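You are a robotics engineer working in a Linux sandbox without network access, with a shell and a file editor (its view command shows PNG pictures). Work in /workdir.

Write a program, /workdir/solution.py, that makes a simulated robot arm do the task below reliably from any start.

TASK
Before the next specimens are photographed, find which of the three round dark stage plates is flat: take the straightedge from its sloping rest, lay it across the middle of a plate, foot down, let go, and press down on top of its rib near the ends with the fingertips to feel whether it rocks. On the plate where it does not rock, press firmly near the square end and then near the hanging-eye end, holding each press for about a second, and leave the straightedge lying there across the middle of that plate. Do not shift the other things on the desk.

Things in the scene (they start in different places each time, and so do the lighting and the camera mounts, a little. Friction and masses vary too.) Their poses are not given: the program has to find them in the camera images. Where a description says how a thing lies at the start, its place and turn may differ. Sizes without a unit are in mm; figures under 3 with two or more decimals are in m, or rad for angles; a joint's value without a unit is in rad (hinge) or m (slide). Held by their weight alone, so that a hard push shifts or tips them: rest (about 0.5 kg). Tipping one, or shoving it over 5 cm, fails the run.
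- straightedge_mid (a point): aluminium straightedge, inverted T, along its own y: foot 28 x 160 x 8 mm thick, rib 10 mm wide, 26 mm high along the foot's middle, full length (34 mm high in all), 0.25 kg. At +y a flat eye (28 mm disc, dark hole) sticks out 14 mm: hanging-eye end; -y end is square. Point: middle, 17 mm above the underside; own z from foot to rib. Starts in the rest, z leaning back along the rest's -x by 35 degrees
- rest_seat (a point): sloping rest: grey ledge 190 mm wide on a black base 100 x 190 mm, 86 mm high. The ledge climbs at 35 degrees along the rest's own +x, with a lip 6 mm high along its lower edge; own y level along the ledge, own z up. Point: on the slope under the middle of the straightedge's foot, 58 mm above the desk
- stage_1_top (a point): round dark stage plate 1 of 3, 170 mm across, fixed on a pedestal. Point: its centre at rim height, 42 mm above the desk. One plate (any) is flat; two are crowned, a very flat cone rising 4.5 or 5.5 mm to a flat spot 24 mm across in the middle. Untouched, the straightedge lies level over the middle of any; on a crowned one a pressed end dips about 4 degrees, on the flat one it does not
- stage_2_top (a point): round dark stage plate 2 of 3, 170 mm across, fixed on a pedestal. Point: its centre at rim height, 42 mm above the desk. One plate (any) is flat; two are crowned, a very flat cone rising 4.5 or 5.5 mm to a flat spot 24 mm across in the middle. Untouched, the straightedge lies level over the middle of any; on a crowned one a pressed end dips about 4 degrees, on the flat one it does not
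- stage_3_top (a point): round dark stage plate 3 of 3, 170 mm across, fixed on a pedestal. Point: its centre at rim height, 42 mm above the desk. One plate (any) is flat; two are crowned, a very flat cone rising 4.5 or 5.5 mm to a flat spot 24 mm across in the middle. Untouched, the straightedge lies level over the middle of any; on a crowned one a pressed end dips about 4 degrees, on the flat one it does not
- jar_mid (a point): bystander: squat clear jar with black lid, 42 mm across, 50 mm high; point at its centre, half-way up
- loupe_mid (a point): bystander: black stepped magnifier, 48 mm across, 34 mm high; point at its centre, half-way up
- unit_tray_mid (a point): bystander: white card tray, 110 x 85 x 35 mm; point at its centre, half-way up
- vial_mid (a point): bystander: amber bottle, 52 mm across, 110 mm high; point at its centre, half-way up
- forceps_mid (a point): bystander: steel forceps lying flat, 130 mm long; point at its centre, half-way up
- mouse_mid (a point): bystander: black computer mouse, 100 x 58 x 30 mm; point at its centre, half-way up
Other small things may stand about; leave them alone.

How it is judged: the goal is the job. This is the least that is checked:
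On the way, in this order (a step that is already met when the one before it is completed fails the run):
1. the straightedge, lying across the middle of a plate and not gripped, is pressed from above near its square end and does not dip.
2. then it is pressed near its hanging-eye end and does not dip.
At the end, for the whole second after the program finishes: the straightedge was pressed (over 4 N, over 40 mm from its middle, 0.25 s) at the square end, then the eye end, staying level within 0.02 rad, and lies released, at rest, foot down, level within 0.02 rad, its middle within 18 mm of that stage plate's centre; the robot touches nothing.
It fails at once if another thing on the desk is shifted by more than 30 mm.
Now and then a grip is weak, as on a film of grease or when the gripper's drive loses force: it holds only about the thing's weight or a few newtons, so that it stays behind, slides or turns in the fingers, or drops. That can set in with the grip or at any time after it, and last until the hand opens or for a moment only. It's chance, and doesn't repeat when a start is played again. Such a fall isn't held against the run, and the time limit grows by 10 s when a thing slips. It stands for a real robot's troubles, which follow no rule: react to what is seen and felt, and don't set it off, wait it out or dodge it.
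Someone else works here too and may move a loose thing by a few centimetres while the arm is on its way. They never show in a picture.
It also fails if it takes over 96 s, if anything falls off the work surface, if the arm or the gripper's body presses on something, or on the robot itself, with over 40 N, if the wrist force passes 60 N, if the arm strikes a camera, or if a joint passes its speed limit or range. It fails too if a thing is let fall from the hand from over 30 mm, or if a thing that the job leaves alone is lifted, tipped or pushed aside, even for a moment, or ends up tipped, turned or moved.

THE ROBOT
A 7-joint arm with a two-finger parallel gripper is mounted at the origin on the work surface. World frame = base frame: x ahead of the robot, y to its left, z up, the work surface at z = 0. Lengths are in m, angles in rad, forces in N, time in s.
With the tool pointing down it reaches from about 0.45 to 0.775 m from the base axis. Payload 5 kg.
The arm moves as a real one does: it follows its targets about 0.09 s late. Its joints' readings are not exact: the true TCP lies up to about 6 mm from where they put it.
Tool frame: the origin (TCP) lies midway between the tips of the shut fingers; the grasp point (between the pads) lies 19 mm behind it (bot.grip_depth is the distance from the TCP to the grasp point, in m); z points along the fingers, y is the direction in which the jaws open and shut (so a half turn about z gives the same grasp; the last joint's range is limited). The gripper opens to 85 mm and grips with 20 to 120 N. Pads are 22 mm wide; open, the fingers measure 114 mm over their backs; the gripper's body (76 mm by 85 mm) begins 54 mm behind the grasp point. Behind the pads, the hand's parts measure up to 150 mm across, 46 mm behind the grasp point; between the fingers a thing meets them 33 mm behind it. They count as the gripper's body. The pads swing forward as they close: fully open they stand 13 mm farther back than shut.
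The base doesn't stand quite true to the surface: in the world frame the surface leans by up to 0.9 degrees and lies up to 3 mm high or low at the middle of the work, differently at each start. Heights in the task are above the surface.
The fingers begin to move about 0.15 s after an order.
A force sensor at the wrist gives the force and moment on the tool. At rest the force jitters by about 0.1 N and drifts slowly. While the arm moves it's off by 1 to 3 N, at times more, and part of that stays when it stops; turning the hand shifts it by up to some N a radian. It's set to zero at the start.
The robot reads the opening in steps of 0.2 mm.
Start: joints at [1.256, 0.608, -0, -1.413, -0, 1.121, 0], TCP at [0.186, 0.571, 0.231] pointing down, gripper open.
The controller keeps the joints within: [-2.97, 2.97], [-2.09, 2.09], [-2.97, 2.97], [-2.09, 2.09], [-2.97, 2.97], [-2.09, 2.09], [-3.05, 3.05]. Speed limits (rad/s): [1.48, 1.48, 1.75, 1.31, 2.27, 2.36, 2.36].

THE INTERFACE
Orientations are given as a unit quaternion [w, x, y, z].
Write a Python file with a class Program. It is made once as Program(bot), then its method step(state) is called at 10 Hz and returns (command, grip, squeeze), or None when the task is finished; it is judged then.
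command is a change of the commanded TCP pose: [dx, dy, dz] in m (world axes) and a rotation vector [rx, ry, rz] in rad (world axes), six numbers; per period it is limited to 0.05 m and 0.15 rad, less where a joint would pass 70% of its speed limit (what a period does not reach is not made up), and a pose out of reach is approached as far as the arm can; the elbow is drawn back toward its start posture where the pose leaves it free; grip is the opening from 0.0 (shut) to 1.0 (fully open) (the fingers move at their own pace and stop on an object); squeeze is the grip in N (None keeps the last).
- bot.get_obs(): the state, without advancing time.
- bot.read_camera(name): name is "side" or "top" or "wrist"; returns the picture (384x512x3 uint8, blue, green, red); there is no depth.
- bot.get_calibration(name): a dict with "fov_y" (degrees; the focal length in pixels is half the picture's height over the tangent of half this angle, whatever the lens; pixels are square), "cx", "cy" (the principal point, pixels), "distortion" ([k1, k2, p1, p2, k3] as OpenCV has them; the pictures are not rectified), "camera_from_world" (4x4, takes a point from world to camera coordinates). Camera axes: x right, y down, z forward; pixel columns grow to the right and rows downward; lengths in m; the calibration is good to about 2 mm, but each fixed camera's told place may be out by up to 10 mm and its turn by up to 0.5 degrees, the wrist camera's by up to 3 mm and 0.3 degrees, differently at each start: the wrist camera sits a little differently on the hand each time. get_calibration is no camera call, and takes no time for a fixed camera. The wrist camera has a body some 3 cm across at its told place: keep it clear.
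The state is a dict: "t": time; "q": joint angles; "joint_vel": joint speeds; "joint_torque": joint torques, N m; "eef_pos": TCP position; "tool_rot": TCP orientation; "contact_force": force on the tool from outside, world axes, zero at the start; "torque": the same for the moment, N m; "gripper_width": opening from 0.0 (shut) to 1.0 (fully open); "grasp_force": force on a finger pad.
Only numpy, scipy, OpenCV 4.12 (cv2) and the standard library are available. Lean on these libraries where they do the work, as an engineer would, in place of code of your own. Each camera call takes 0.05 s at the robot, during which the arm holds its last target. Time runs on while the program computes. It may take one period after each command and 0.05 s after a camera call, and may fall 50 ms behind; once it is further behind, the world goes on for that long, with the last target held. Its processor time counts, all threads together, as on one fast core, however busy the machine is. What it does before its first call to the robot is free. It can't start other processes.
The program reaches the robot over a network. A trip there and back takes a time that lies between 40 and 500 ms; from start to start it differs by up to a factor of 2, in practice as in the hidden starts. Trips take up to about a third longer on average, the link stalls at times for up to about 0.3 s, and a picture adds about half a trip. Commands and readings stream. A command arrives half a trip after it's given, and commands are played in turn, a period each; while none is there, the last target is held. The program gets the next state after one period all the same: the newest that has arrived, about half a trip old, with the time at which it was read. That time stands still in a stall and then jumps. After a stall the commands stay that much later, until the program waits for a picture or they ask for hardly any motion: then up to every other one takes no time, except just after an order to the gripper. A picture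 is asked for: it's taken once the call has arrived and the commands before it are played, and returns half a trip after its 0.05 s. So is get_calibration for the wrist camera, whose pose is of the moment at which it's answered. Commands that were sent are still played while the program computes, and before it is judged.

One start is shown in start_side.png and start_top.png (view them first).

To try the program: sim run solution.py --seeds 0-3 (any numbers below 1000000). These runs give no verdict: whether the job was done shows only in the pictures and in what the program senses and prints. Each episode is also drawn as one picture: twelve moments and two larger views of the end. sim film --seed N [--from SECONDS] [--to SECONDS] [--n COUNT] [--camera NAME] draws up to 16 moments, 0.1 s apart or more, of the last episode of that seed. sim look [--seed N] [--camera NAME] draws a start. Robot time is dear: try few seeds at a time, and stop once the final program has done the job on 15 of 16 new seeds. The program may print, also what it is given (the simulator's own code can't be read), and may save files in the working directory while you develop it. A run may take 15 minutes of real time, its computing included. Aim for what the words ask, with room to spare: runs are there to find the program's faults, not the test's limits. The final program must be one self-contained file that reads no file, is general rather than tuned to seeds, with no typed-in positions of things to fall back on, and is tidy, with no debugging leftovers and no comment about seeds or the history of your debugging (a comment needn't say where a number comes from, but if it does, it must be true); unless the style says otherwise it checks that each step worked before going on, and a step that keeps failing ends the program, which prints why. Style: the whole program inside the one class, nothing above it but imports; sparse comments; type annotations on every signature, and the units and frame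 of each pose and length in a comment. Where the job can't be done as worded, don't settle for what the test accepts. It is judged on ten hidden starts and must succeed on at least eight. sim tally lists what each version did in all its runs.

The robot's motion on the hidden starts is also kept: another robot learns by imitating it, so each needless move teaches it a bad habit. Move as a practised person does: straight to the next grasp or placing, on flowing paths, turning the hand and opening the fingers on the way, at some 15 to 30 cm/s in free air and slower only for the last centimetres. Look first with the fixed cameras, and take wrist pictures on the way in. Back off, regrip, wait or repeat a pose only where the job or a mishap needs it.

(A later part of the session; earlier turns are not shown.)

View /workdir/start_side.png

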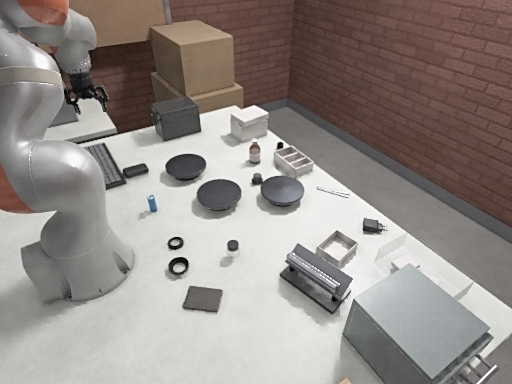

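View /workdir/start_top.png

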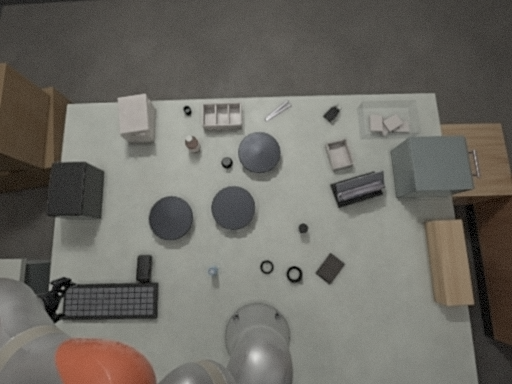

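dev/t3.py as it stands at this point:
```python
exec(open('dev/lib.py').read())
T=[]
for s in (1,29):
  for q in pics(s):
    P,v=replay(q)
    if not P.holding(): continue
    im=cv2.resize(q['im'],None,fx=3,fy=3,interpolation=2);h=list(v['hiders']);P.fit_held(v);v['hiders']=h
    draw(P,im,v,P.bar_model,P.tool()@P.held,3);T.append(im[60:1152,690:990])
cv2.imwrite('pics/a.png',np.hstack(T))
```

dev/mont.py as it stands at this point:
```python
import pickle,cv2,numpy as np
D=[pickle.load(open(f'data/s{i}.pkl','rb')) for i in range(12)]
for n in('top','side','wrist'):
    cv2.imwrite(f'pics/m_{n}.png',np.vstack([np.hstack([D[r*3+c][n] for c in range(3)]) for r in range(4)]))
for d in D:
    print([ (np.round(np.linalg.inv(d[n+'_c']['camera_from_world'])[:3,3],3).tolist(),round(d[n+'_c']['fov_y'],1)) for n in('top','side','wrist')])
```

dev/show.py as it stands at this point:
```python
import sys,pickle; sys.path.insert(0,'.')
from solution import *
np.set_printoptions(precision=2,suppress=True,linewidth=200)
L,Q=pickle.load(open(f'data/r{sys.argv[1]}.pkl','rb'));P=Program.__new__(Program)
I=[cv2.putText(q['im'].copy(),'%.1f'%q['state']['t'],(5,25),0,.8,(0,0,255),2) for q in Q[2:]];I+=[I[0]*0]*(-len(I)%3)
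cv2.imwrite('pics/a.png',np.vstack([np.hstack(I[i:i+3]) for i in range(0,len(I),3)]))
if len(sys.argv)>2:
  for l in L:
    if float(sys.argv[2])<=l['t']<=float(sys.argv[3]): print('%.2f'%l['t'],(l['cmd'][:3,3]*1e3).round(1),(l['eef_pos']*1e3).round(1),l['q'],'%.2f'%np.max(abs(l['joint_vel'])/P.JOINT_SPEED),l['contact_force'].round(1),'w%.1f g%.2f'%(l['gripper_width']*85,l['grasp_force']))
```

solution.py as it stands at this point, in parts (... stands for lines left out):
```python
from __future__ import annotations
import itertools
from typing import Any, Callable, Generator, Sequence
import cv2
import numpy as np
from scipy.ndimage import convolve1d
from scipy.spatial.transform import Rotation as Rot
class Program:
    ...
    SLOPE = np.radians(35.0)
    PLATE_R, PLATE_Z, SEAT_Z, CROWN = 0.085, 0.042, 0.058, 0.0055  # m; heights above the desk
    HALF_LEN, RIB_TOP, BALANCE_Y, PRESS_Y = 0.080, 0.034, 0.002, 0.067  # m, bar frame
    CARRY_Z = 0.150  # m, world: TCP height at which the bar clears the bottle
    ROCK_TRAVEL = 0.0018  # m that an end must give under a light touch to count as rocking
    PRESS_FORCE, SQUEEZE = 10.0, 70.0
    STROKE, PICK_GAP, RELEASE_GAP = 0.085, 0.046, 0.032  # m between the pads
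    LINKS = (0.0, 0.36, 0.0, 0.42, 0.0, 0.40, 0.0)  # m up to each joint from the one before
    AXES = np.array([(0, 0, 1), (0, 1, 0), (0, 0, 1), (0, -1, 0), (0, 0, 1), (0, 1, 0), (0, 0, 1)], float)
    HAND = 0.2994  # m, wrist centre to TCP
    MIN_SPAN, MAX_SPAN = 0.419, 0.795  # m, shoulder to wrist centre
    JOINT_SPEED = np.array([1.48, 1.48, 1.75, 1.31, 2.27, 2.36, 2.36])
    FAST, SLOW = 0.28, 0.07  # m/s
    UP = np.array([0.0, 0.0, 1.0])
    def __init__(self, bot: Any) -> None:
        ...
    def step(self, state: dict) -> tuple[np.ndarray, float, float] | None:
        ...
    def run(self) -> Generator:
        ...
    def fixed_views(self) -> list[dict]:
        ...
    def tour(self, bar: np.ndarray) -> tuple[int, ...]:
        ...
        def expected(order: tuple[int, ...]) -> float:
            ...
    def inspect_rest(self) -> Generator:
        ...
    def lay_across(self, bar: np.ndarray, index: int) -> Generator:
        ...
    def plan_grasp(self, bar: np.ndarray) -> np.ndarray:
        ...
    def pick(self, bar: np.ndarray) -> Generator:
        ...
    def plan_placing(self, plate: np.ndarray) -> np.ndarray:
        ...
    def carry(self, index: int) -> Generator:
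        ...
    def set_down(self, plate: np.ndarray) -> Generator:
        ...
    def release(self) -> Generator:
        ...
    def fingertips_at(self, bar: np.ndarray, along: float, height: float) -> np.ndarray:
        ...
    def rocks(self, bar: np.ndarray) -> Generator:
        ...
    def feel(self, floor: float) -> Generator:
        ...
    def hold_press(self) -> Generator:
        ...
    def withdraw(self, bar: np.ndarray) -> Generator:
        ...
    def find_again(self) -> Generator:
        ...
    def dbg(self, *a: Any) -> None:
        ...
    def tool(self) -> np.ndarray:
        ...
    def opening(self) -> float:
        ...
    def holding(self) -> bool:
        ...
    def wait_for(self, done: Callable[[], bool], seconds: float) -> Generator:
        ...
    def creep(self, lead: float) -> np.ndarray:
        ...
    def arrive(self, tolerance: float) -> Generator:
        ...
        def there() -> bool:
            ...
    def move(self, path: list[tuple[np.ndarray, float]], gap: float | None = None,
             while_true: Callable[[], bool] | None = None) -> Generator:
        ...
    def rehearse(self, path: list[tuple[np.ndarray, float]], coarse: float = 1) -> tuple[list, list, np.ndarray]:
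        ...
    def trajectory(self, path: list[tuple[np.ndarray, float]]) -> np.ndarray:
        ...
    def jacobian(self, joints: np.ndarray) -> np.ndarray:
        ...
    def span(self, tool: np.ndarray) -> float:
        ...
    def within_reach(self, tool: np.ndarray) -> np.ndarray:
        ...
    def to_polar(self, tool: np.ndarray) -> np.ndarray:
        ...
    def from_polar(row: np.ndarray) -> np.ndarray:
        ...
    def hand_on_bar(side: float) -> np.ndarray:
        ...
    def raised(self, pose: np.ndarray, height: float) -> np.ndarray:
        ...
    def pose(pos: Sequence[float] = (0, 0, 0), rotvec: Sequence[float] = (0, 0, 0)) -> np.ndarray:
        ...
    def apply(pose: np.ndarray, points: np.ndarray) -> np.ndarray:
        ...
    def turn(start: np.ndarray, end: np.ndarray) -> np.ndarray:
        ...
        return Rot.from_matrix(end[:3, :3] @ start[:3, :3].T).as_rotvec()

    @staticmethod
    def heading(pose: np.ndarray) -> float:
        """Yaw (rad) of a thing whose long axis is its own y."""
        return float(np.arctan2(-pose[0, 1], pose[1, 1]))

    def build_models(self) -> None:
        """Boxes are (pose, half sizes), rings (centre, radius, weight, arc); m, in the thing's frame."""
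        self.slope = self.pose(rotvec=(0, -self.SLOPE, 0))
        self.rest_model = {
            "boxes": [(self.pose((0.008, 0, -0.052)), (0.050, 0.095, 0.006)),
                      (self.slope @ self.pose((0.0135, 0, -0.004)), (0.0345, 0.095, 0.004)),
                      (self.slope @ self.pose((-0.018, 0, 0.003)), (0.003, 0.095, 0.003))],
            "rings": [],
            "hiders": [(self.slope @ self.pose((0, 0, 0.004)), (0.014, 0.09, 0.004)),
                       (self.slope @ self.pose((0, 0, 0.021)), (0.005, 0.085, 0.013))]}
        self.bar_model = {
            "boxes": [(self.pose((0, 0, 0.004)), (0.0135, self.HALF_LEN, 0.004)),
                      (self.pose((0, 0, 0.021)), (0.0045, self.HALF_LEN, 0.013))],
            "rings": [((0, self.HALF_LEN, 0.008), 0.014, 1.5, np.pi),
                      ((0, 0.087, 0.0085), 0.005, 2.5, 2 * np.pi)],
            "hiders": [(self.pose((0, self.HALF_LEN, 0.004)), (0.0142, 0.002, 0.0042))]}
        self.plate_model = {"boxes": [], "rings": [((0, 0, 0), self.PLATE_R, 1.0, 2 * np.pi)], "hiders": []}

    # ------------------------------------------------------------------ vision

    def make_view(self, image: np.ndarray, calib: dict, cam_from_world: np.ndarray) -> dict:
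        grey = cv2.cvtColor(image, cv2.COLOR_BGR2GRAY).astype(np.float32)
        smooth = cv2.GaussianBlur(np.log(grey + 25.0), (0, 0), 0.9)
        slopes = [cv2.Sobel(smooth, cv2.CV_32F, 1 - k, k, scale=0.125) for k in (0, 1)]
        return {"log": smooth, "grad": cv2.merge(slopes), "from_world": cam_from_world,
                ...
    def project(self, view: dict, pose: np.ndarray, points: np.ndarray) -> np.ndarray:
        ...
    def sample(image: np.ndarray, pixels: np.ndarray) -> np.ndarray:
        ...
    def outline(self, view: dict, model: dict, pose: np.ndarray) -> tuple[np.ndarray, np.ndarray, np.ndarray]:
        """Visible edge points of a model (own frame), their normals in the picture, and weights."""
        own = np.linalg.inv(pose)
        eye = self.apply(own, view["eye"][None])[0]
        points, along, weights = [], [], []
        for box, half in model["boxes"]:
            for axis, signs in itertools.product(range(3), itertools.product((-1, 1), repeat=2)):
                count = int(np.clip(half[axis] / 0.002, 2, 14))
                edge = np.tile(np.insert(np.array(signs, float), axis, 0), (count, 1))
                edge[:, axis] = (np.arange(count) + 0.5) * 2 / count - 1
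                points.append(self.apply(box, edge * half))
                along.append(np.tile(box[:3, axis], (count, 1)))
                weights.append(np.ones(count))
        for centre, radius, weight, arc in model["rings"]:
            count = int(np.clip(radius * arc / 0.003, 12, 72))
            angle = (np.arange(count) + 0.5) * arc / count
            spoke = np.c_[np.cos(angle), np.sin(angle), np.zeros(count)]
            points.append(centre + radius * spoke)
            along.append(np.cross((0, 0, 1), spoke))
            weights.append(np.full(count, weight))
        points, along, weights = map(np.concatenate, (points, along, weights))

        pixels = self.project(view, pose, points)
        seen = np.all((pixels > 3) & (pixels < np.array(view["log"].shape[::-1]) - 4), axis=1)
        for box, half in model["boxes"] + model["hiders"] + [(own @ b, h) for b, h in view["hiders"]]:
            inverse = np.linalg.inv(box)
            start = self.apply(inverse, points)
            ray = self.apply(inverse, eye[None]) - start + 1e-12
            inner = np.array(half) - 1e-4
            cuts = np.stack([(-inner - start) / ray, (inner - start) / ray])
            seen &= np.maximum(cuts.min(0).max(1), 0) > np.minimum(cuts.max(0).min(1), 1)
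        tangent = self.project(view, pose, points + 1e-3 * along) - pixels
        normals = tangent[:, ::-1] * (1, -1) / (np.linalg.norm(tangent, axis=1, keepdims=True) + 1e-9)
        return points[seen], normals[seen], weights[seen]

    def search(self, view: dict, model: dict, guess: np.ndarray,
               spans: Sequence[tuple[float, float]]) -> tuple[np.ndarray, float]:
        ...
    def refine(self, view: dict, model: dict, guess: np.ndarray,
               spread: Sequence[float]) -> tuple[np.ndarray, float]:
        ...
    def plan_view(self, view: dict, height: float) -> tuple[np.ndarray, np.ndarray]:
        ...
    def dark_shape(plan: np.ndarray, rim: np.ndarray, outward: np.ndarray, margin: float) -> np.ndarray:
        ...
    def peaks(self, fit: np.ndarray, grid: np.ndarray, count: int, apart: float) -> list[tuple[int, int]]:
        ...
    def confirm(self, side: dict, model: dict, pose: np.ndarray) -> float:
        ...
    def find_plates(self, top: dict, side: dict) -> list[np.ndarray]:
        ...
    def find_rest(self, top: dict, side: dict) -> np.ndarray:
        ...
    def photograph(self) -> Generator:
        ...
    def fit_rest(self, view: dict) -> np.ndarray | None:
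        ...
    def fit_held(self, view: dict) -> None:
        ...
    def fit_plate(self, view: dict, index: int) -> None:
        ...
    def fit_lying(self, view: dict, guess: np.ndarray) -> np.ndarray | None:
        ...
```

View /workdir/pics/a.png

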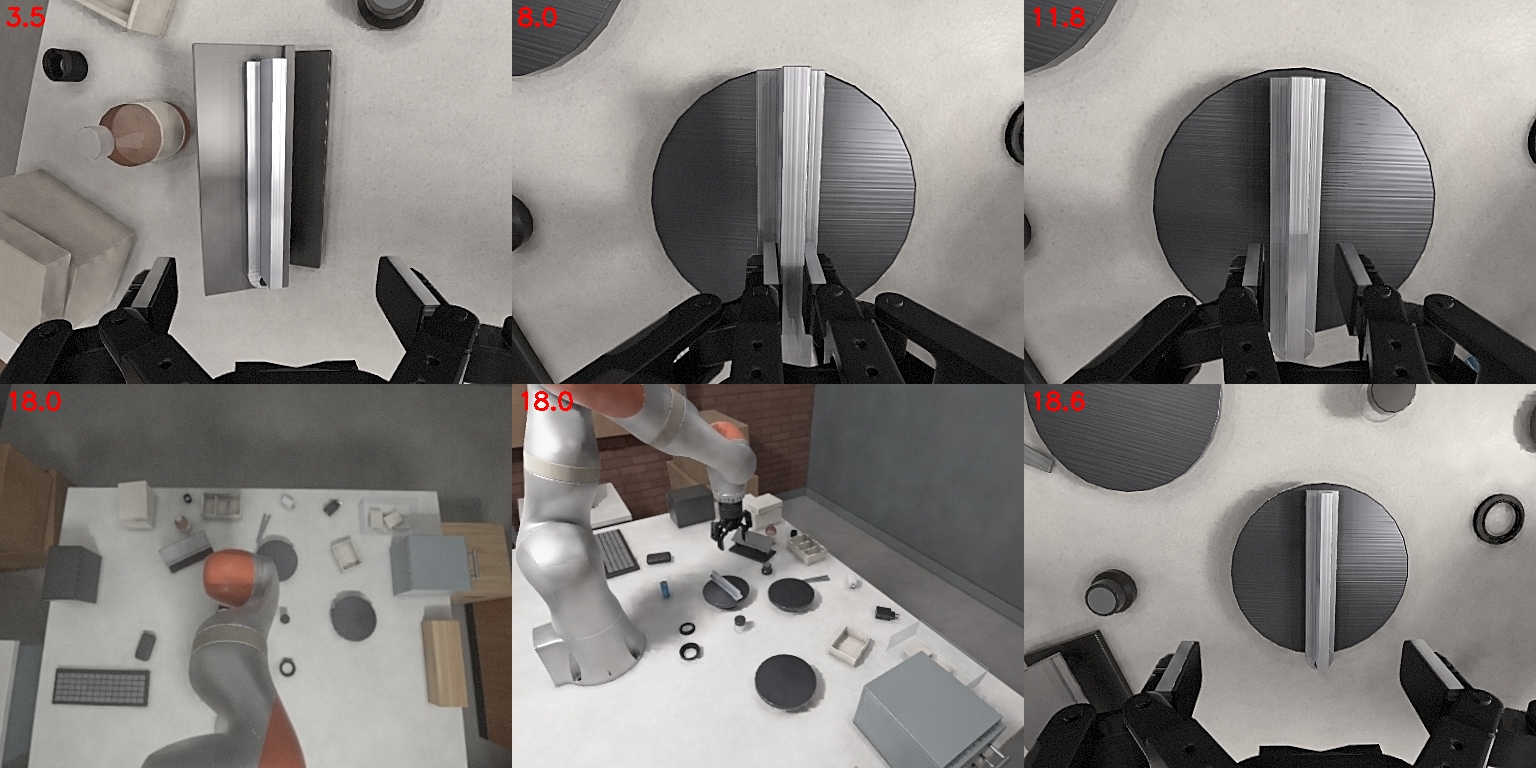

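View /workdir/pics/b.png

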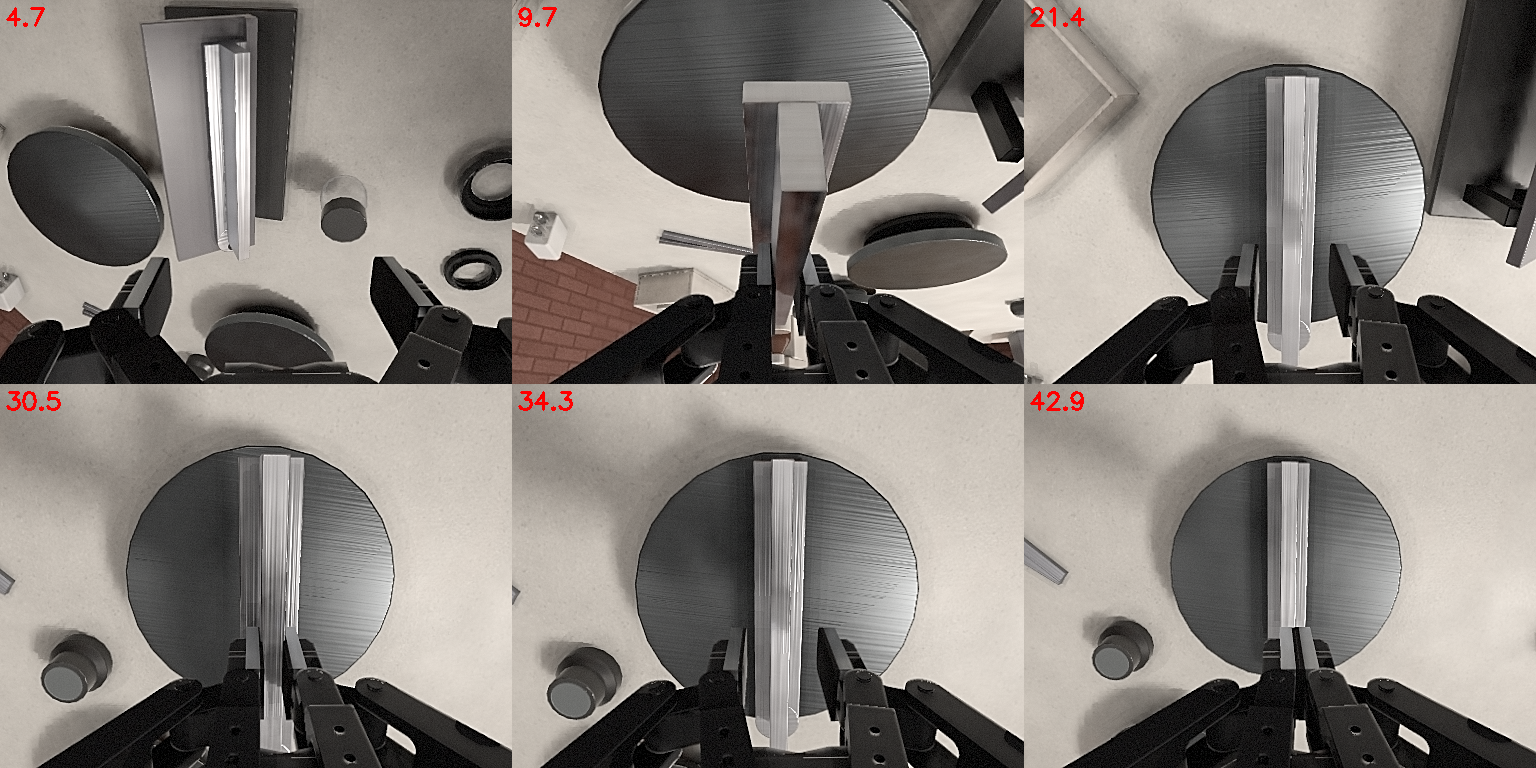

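```bash
cd /workdir; cat > dev/t5.py <<'E'
exec(open('dev/lib.py').read())
P=Program.__new__(Program);P.build_models()
ims=[]
for i in range(12):
    d=pickle.load(open(f'data/s{i}.pkl','rb'));P.state=d['obs'];M=d['wrist_c']['camera_from_world']@P.tool();ims.append((f's{i}',d['wrist']));c=d['wrist_c']
for s in(1,29,10,8,0,25,35,16): ims.append((f'r{s}',pics(s)[0]['im']))
import os
th,tip,ln=[float(x) for x in sys.argv[1:4]]
model={'boxes':[(P.pose((0,sd*(.0425+th/2),-tip-ln/2)),(.011,th/2,ln/2)) for sd in(-1,1)],'rings':[],'hiders':[(P.pose((0,0,-tip-ln-.01+.004)),(.03,.08,.01))]+[(P.pose((-.003,sd*(.0425+th+.01),-tip-ln/2-.003)),(.011,.0099,ln/2)) for sd in(-1,1)]}
T=[];O=[]
for n,im in ims:
    v=P.make_view(im,c,M)
    g,_=P.search(v,model,np.eye(4),[(.0035,.0007),(.0035,.0005),(.003,.001)]+[(0,0)]*3);g,s=P.refine(v,model,g,(.002,)*3+(1e-5,)*3)
    print(n,g[:3,3]*1e3,round(s,2));O.append(g[:3,3]*1e3)
    b=cv2.resize((255*(im/255.)**.6).astype('uint8'),None,fx=4,fy=4,interpolation=2);draw(P,b,v,model,g,4);T.append(np.hstack([b[960:1360,460:760],b[960:1360,1460:1800]]))
print(np.mean(O,0),np.std(O,0))
cv2.imwrite('pics/a.png',np.vstack([np.hstack(T[0:3]),np.hstack(T[12:15]),np.hstack(T[15:18])]))
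E
python3 dev/t5.py .0075 .013 .036
```

View /workdir/pics/a.png

```text
s0 [0. 0. 0.] 0.0
s1 [0. 0. 0.] 0.0
s2 [0. 0. 0.] 0.0
s3 [0. 0. 0.] 0.0
s4 [0. 0. 0.] 0.0
s5 [0. 0. 0.] 0.0
s6 [0. 0. 0.] 0.0
s7 [0. 0. 0.] 0.0
s8 [0. 0. 0.] 0.0
s9 [0. 0. 0.] 0.0
s10 [0. 0. 0.] 0.0
s11 [0. 0. 0.] 0.0
r1 [0. 0. 0.] 0.0
r29 [0. 0. 0.] 0.0
r10 [0. 0. 0.] 0.0
r8 [0. 0. 0.] 0.0
r0 [0. 0. 0.] 0.0
r25 [0. 0. 0.] 0.0
r35 [0. 0. 0.] 0.0
r16 [0. 0. 0.] 0.0
[0. 0. 0.] [0. 0. 0.]
```

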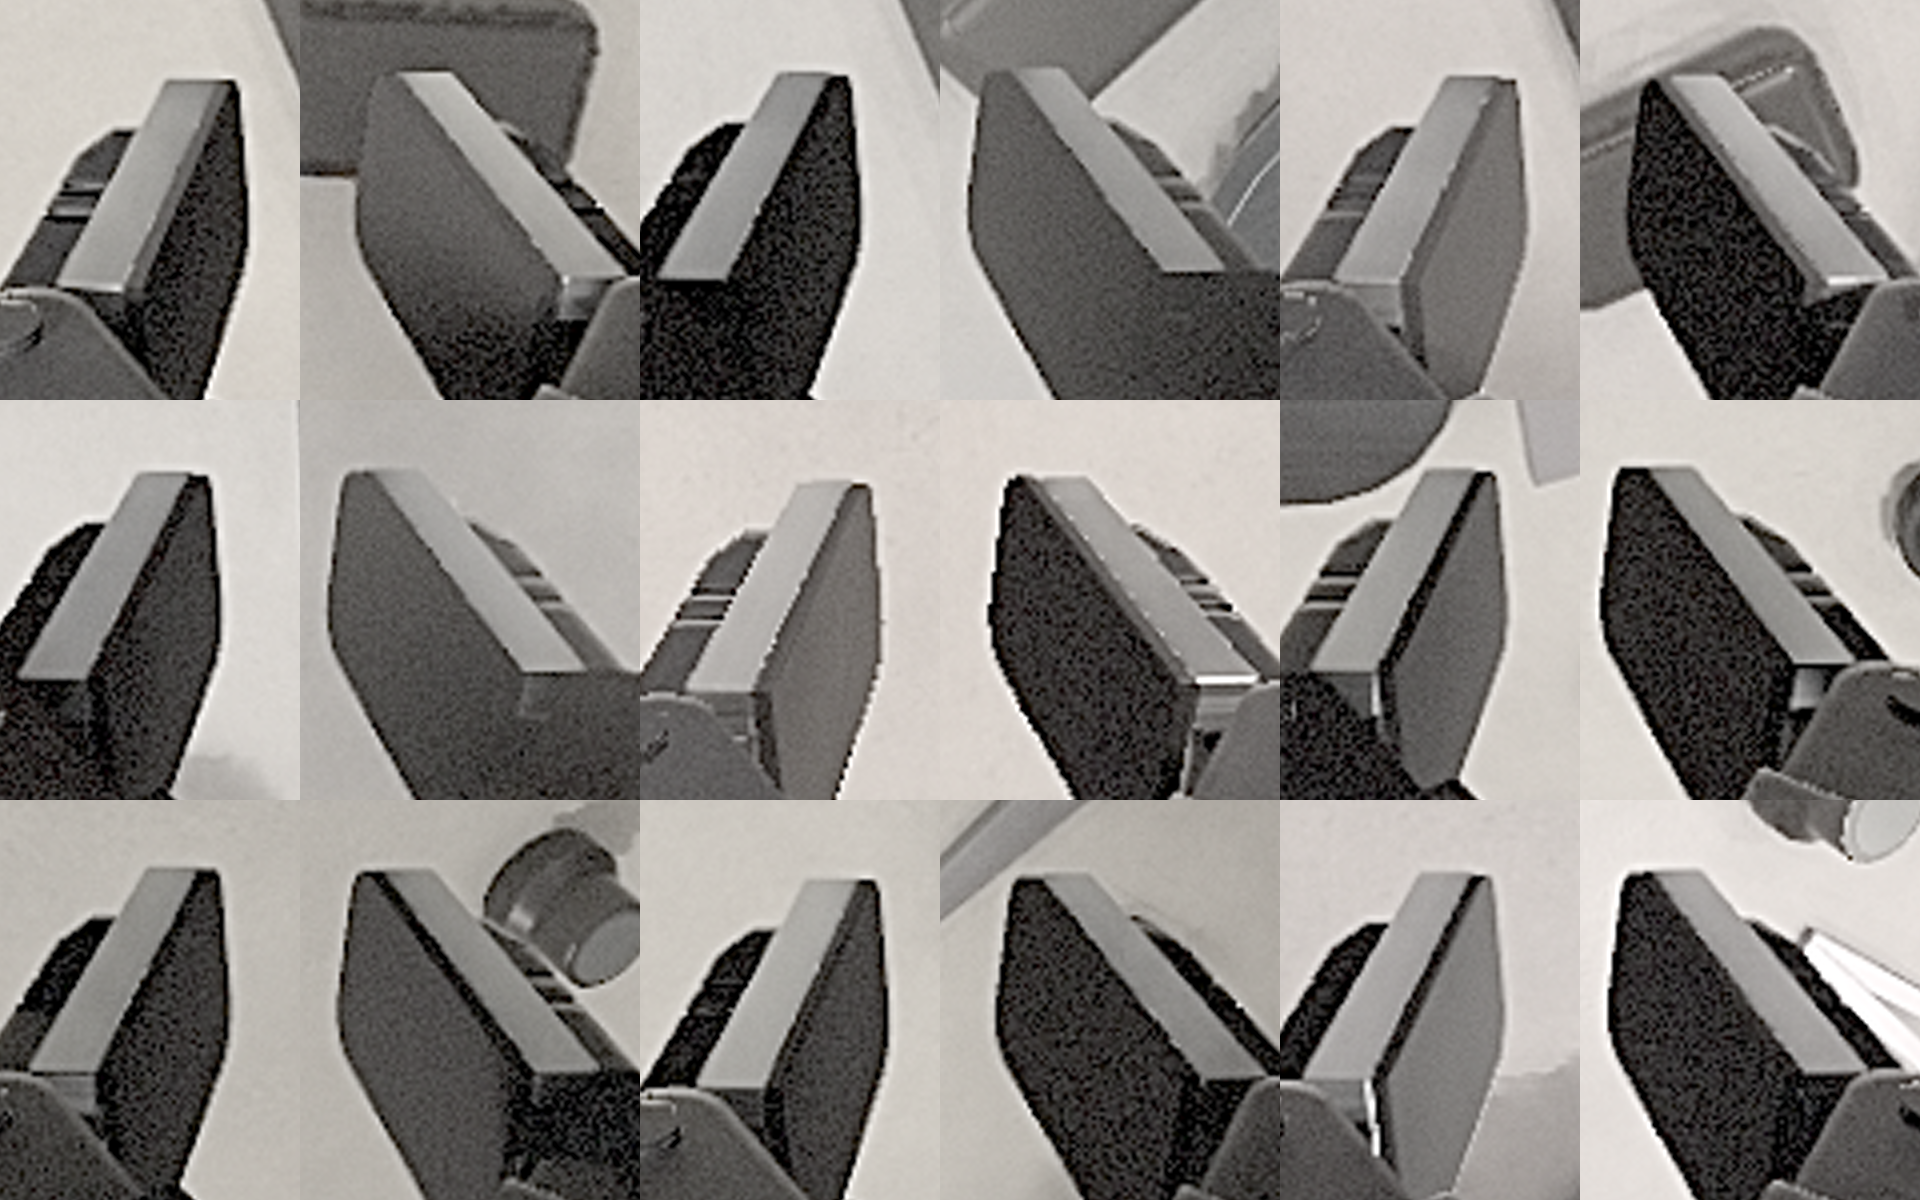

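```bash
cd /workdir; python3 - <<'E'
s=open('solution.py').read()
def rep(a,b):
    global s
    assert s.count(a)==1,a
    s=s.replace(a,b)
a=s.index('        for box, half in model["boxes"]:\n            for axis');b=s.index('        for centre, radius, weight, arc in')
s=s[:a]+'''        for start, end in model["lines"]:
            length = np.linalg.norm(end - start)
            count = int(np.clip(length / 0.003, 2, 18))
            points.append(start + np.outer((np.arange(count) + 0.5) / count, end - start))
            along.append(np.tile((end - start) / length, (count, 1)))
            weights.append(np.ones(count))
'''+s[b:]
rep('model["boxes"] + model["hiders"] + [','model["solids"] + [')
a=s.index('    def build_models');b=s.index('    # ------------------------------------------------------------------ vision')
s=s[:a]+'''    def make_model(self, boxes: Sequence = (), lines: Sequence = (), rings: Sequence = (),
                   hiders: Sequence = ()) -> dict:
        """Boxes and hiders are (pose, half sizes), lines (start, end), rings (centre, radius, weight, arc)."""
        edges = [np.array(line, float) for line in lines]
        for box, half in boxes:
            for axis, signs in itertools.product(range(3), itertools.product((-1, 1), repeat=2)):
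                edges.append(self.apply(box, np.array([np.insert(signs, axis, end) for end in (-1, 1)]) * half))
        return {"lines": edges, "rings": rings, "solids": [*boxes, *hiders]}

    def build_models(self) -> None:
        """The edges by which each thing is recognised, in m and in its own frame."""
        self.slope = self.pose(rotvec=(0, -self.SLOPE, 0))
        self.rest_model = self.make_model(
            boxes=[(self.pose((0.008, 0, -0.052)), (0.050, 0.095, 0.006)),
                   (self.slope @ self.pose((0.0135, 0, -0.004)), (0.0345, 0.095, 0.004)),
                   (self.slope @ self.pose((-0.018, 0, 0.003)), (0.003, 0.095, 0.003))],
            hiders=[(self.slope @ self.pose((0, 0, 0.004)), (0.014, 0.09, 0.004)),
                    (self.slope @ self.pose((0, 0, 0.021)), (0.005, 0.085, 0.013))])
        self.bar_model = self.make_model(
            boxes=[(self.pose((0, 0, 0.004)), (0.0135, self.HALF_LEN, 0.004)),
                   (self.pose((0, 0, 0.021)), (0.0045, self.HALF_LEN, 0.013))],
            rings=[((0, self.HALF_LEN, 0.008), 0.014, 1.5, np.pi), ((0, 0.087, 0.0085), 0.005, 2.5, 2 * np.pi)],
            hiders=[(self.pose((0, self.HALF_LEN, 0.004)), (0.0142, 0.002, 0.0042))])
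        self.plate_model = self.make_model(rings=[((0, 0, 0), self.PLATE_R, 1.0, 2 * np.pi)])
        pad = np.array(PAD)
        self.fingers_model = self.make_model(lines=[*pad, *(pad * (1, -1, 1))])

'''+s[b:]
s=s.replace('PAD)','''[[(0.011, 0.0445, -0.015), (0.011, 0.0445, -0.049)],
                        [(0.011, 0.0500, -0.015), (0.011, 0.0500, -0.049)],
                        [(0.011, 0.0430, -0.013), (0.011, 0.0500, -0.013)],
                        [(0.011, 0.0445, -0.0505), (0.011, 0.0500, -0.0505)],
                        [(0.009, 0.0425, -0.013), (-0.009, 0.0425, -0.013)],
                        [(-0.011, 0.0425, -0.016), (-0.011, 0.0425, -0.040)]])''')
open('solution.py','w').write(s)
t=open('dev/t5.py').read()
t=t[:t.index('import os')]+'model=P.fingers_model\n'+t[t.index('T=[];O=[]'):]
t=t.replace("    b=cv2.resize","""    E.append([])
    for ln in model['lines']:
        X=np.linspace(ln[0],ln[1],12);u=P.project(v,g,X);d=u[-1]-u[0];nn=np.array([d[1],-d[0]])/np.linalg.norm(d);o=np.arange(-3,3,.1)
        pr=np.abs((P.sample(v['grad'],u[:,None]+o[:,None]*nn)@nn).mean(0));E[-1].append(o[pr.argmax()])
    b=cv2.resize""").replace("T=[];","E=[];T=[];")+"print(np.median(E,0),np.std(E,0))"
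open('dev/t5.py','w').write(t)
E
python3 dev/t5.py
```

View /workdir/pics/a.png

```text
s0 [-1.75  1.74 -2.75] 0.81
s1 [-1.33 -1.33 -2.04] 0.81
s2 [-2.55  0.99 -0.93] 0.81
s3 [-0.08  0.77 -2.2 ] 0.78
s4 [0.39 0.77 0.96] 0.76
s5 [ 1.83  1.5  -1.1 ] 0.73
s6 [-0.15  1.72 -3.09] 0.81
s7 [-0.16 -0.17 -1.34] 0.82
s8 [-1.01 -0.53 -2.27] 0.83
s9 [-0.26  1.84 -2.09] 0.7
s10 [-1.93 -1.07 -0.37] 0.81
s11 [-2.63  1.39 -0.22] 0.82
r1 [-1.33 -1.32 -1.87] 0.79
r29 [-1.78  0.97 -2.68] 0.81
r10 [-1.94 -1.11  0.4 ] 0.81
r8 [-1.03 -0.5  -2.75] 0.82
r0 [-1.74  1.75 -2.16] 0.8
r25 [-1.61 -1.13 -2.04] 0.78
r35 [-2.09  1.4  -1.01] 0.76
r16 [-1.74  0.1  -3.02] 0.8
[-1.14  0.39 -1.63] [1.08 1.15 1.12]
[ 0.05 -0.1  -1.95  2.85 -0.5   1.6   0.1   0.    2.25 -2.45 -0.8  -1.7 ] [0.84 0.21 1.44 0.78 0.6  0.28 0.61 0.22 0.68 1.03 0.34 0.24]
```

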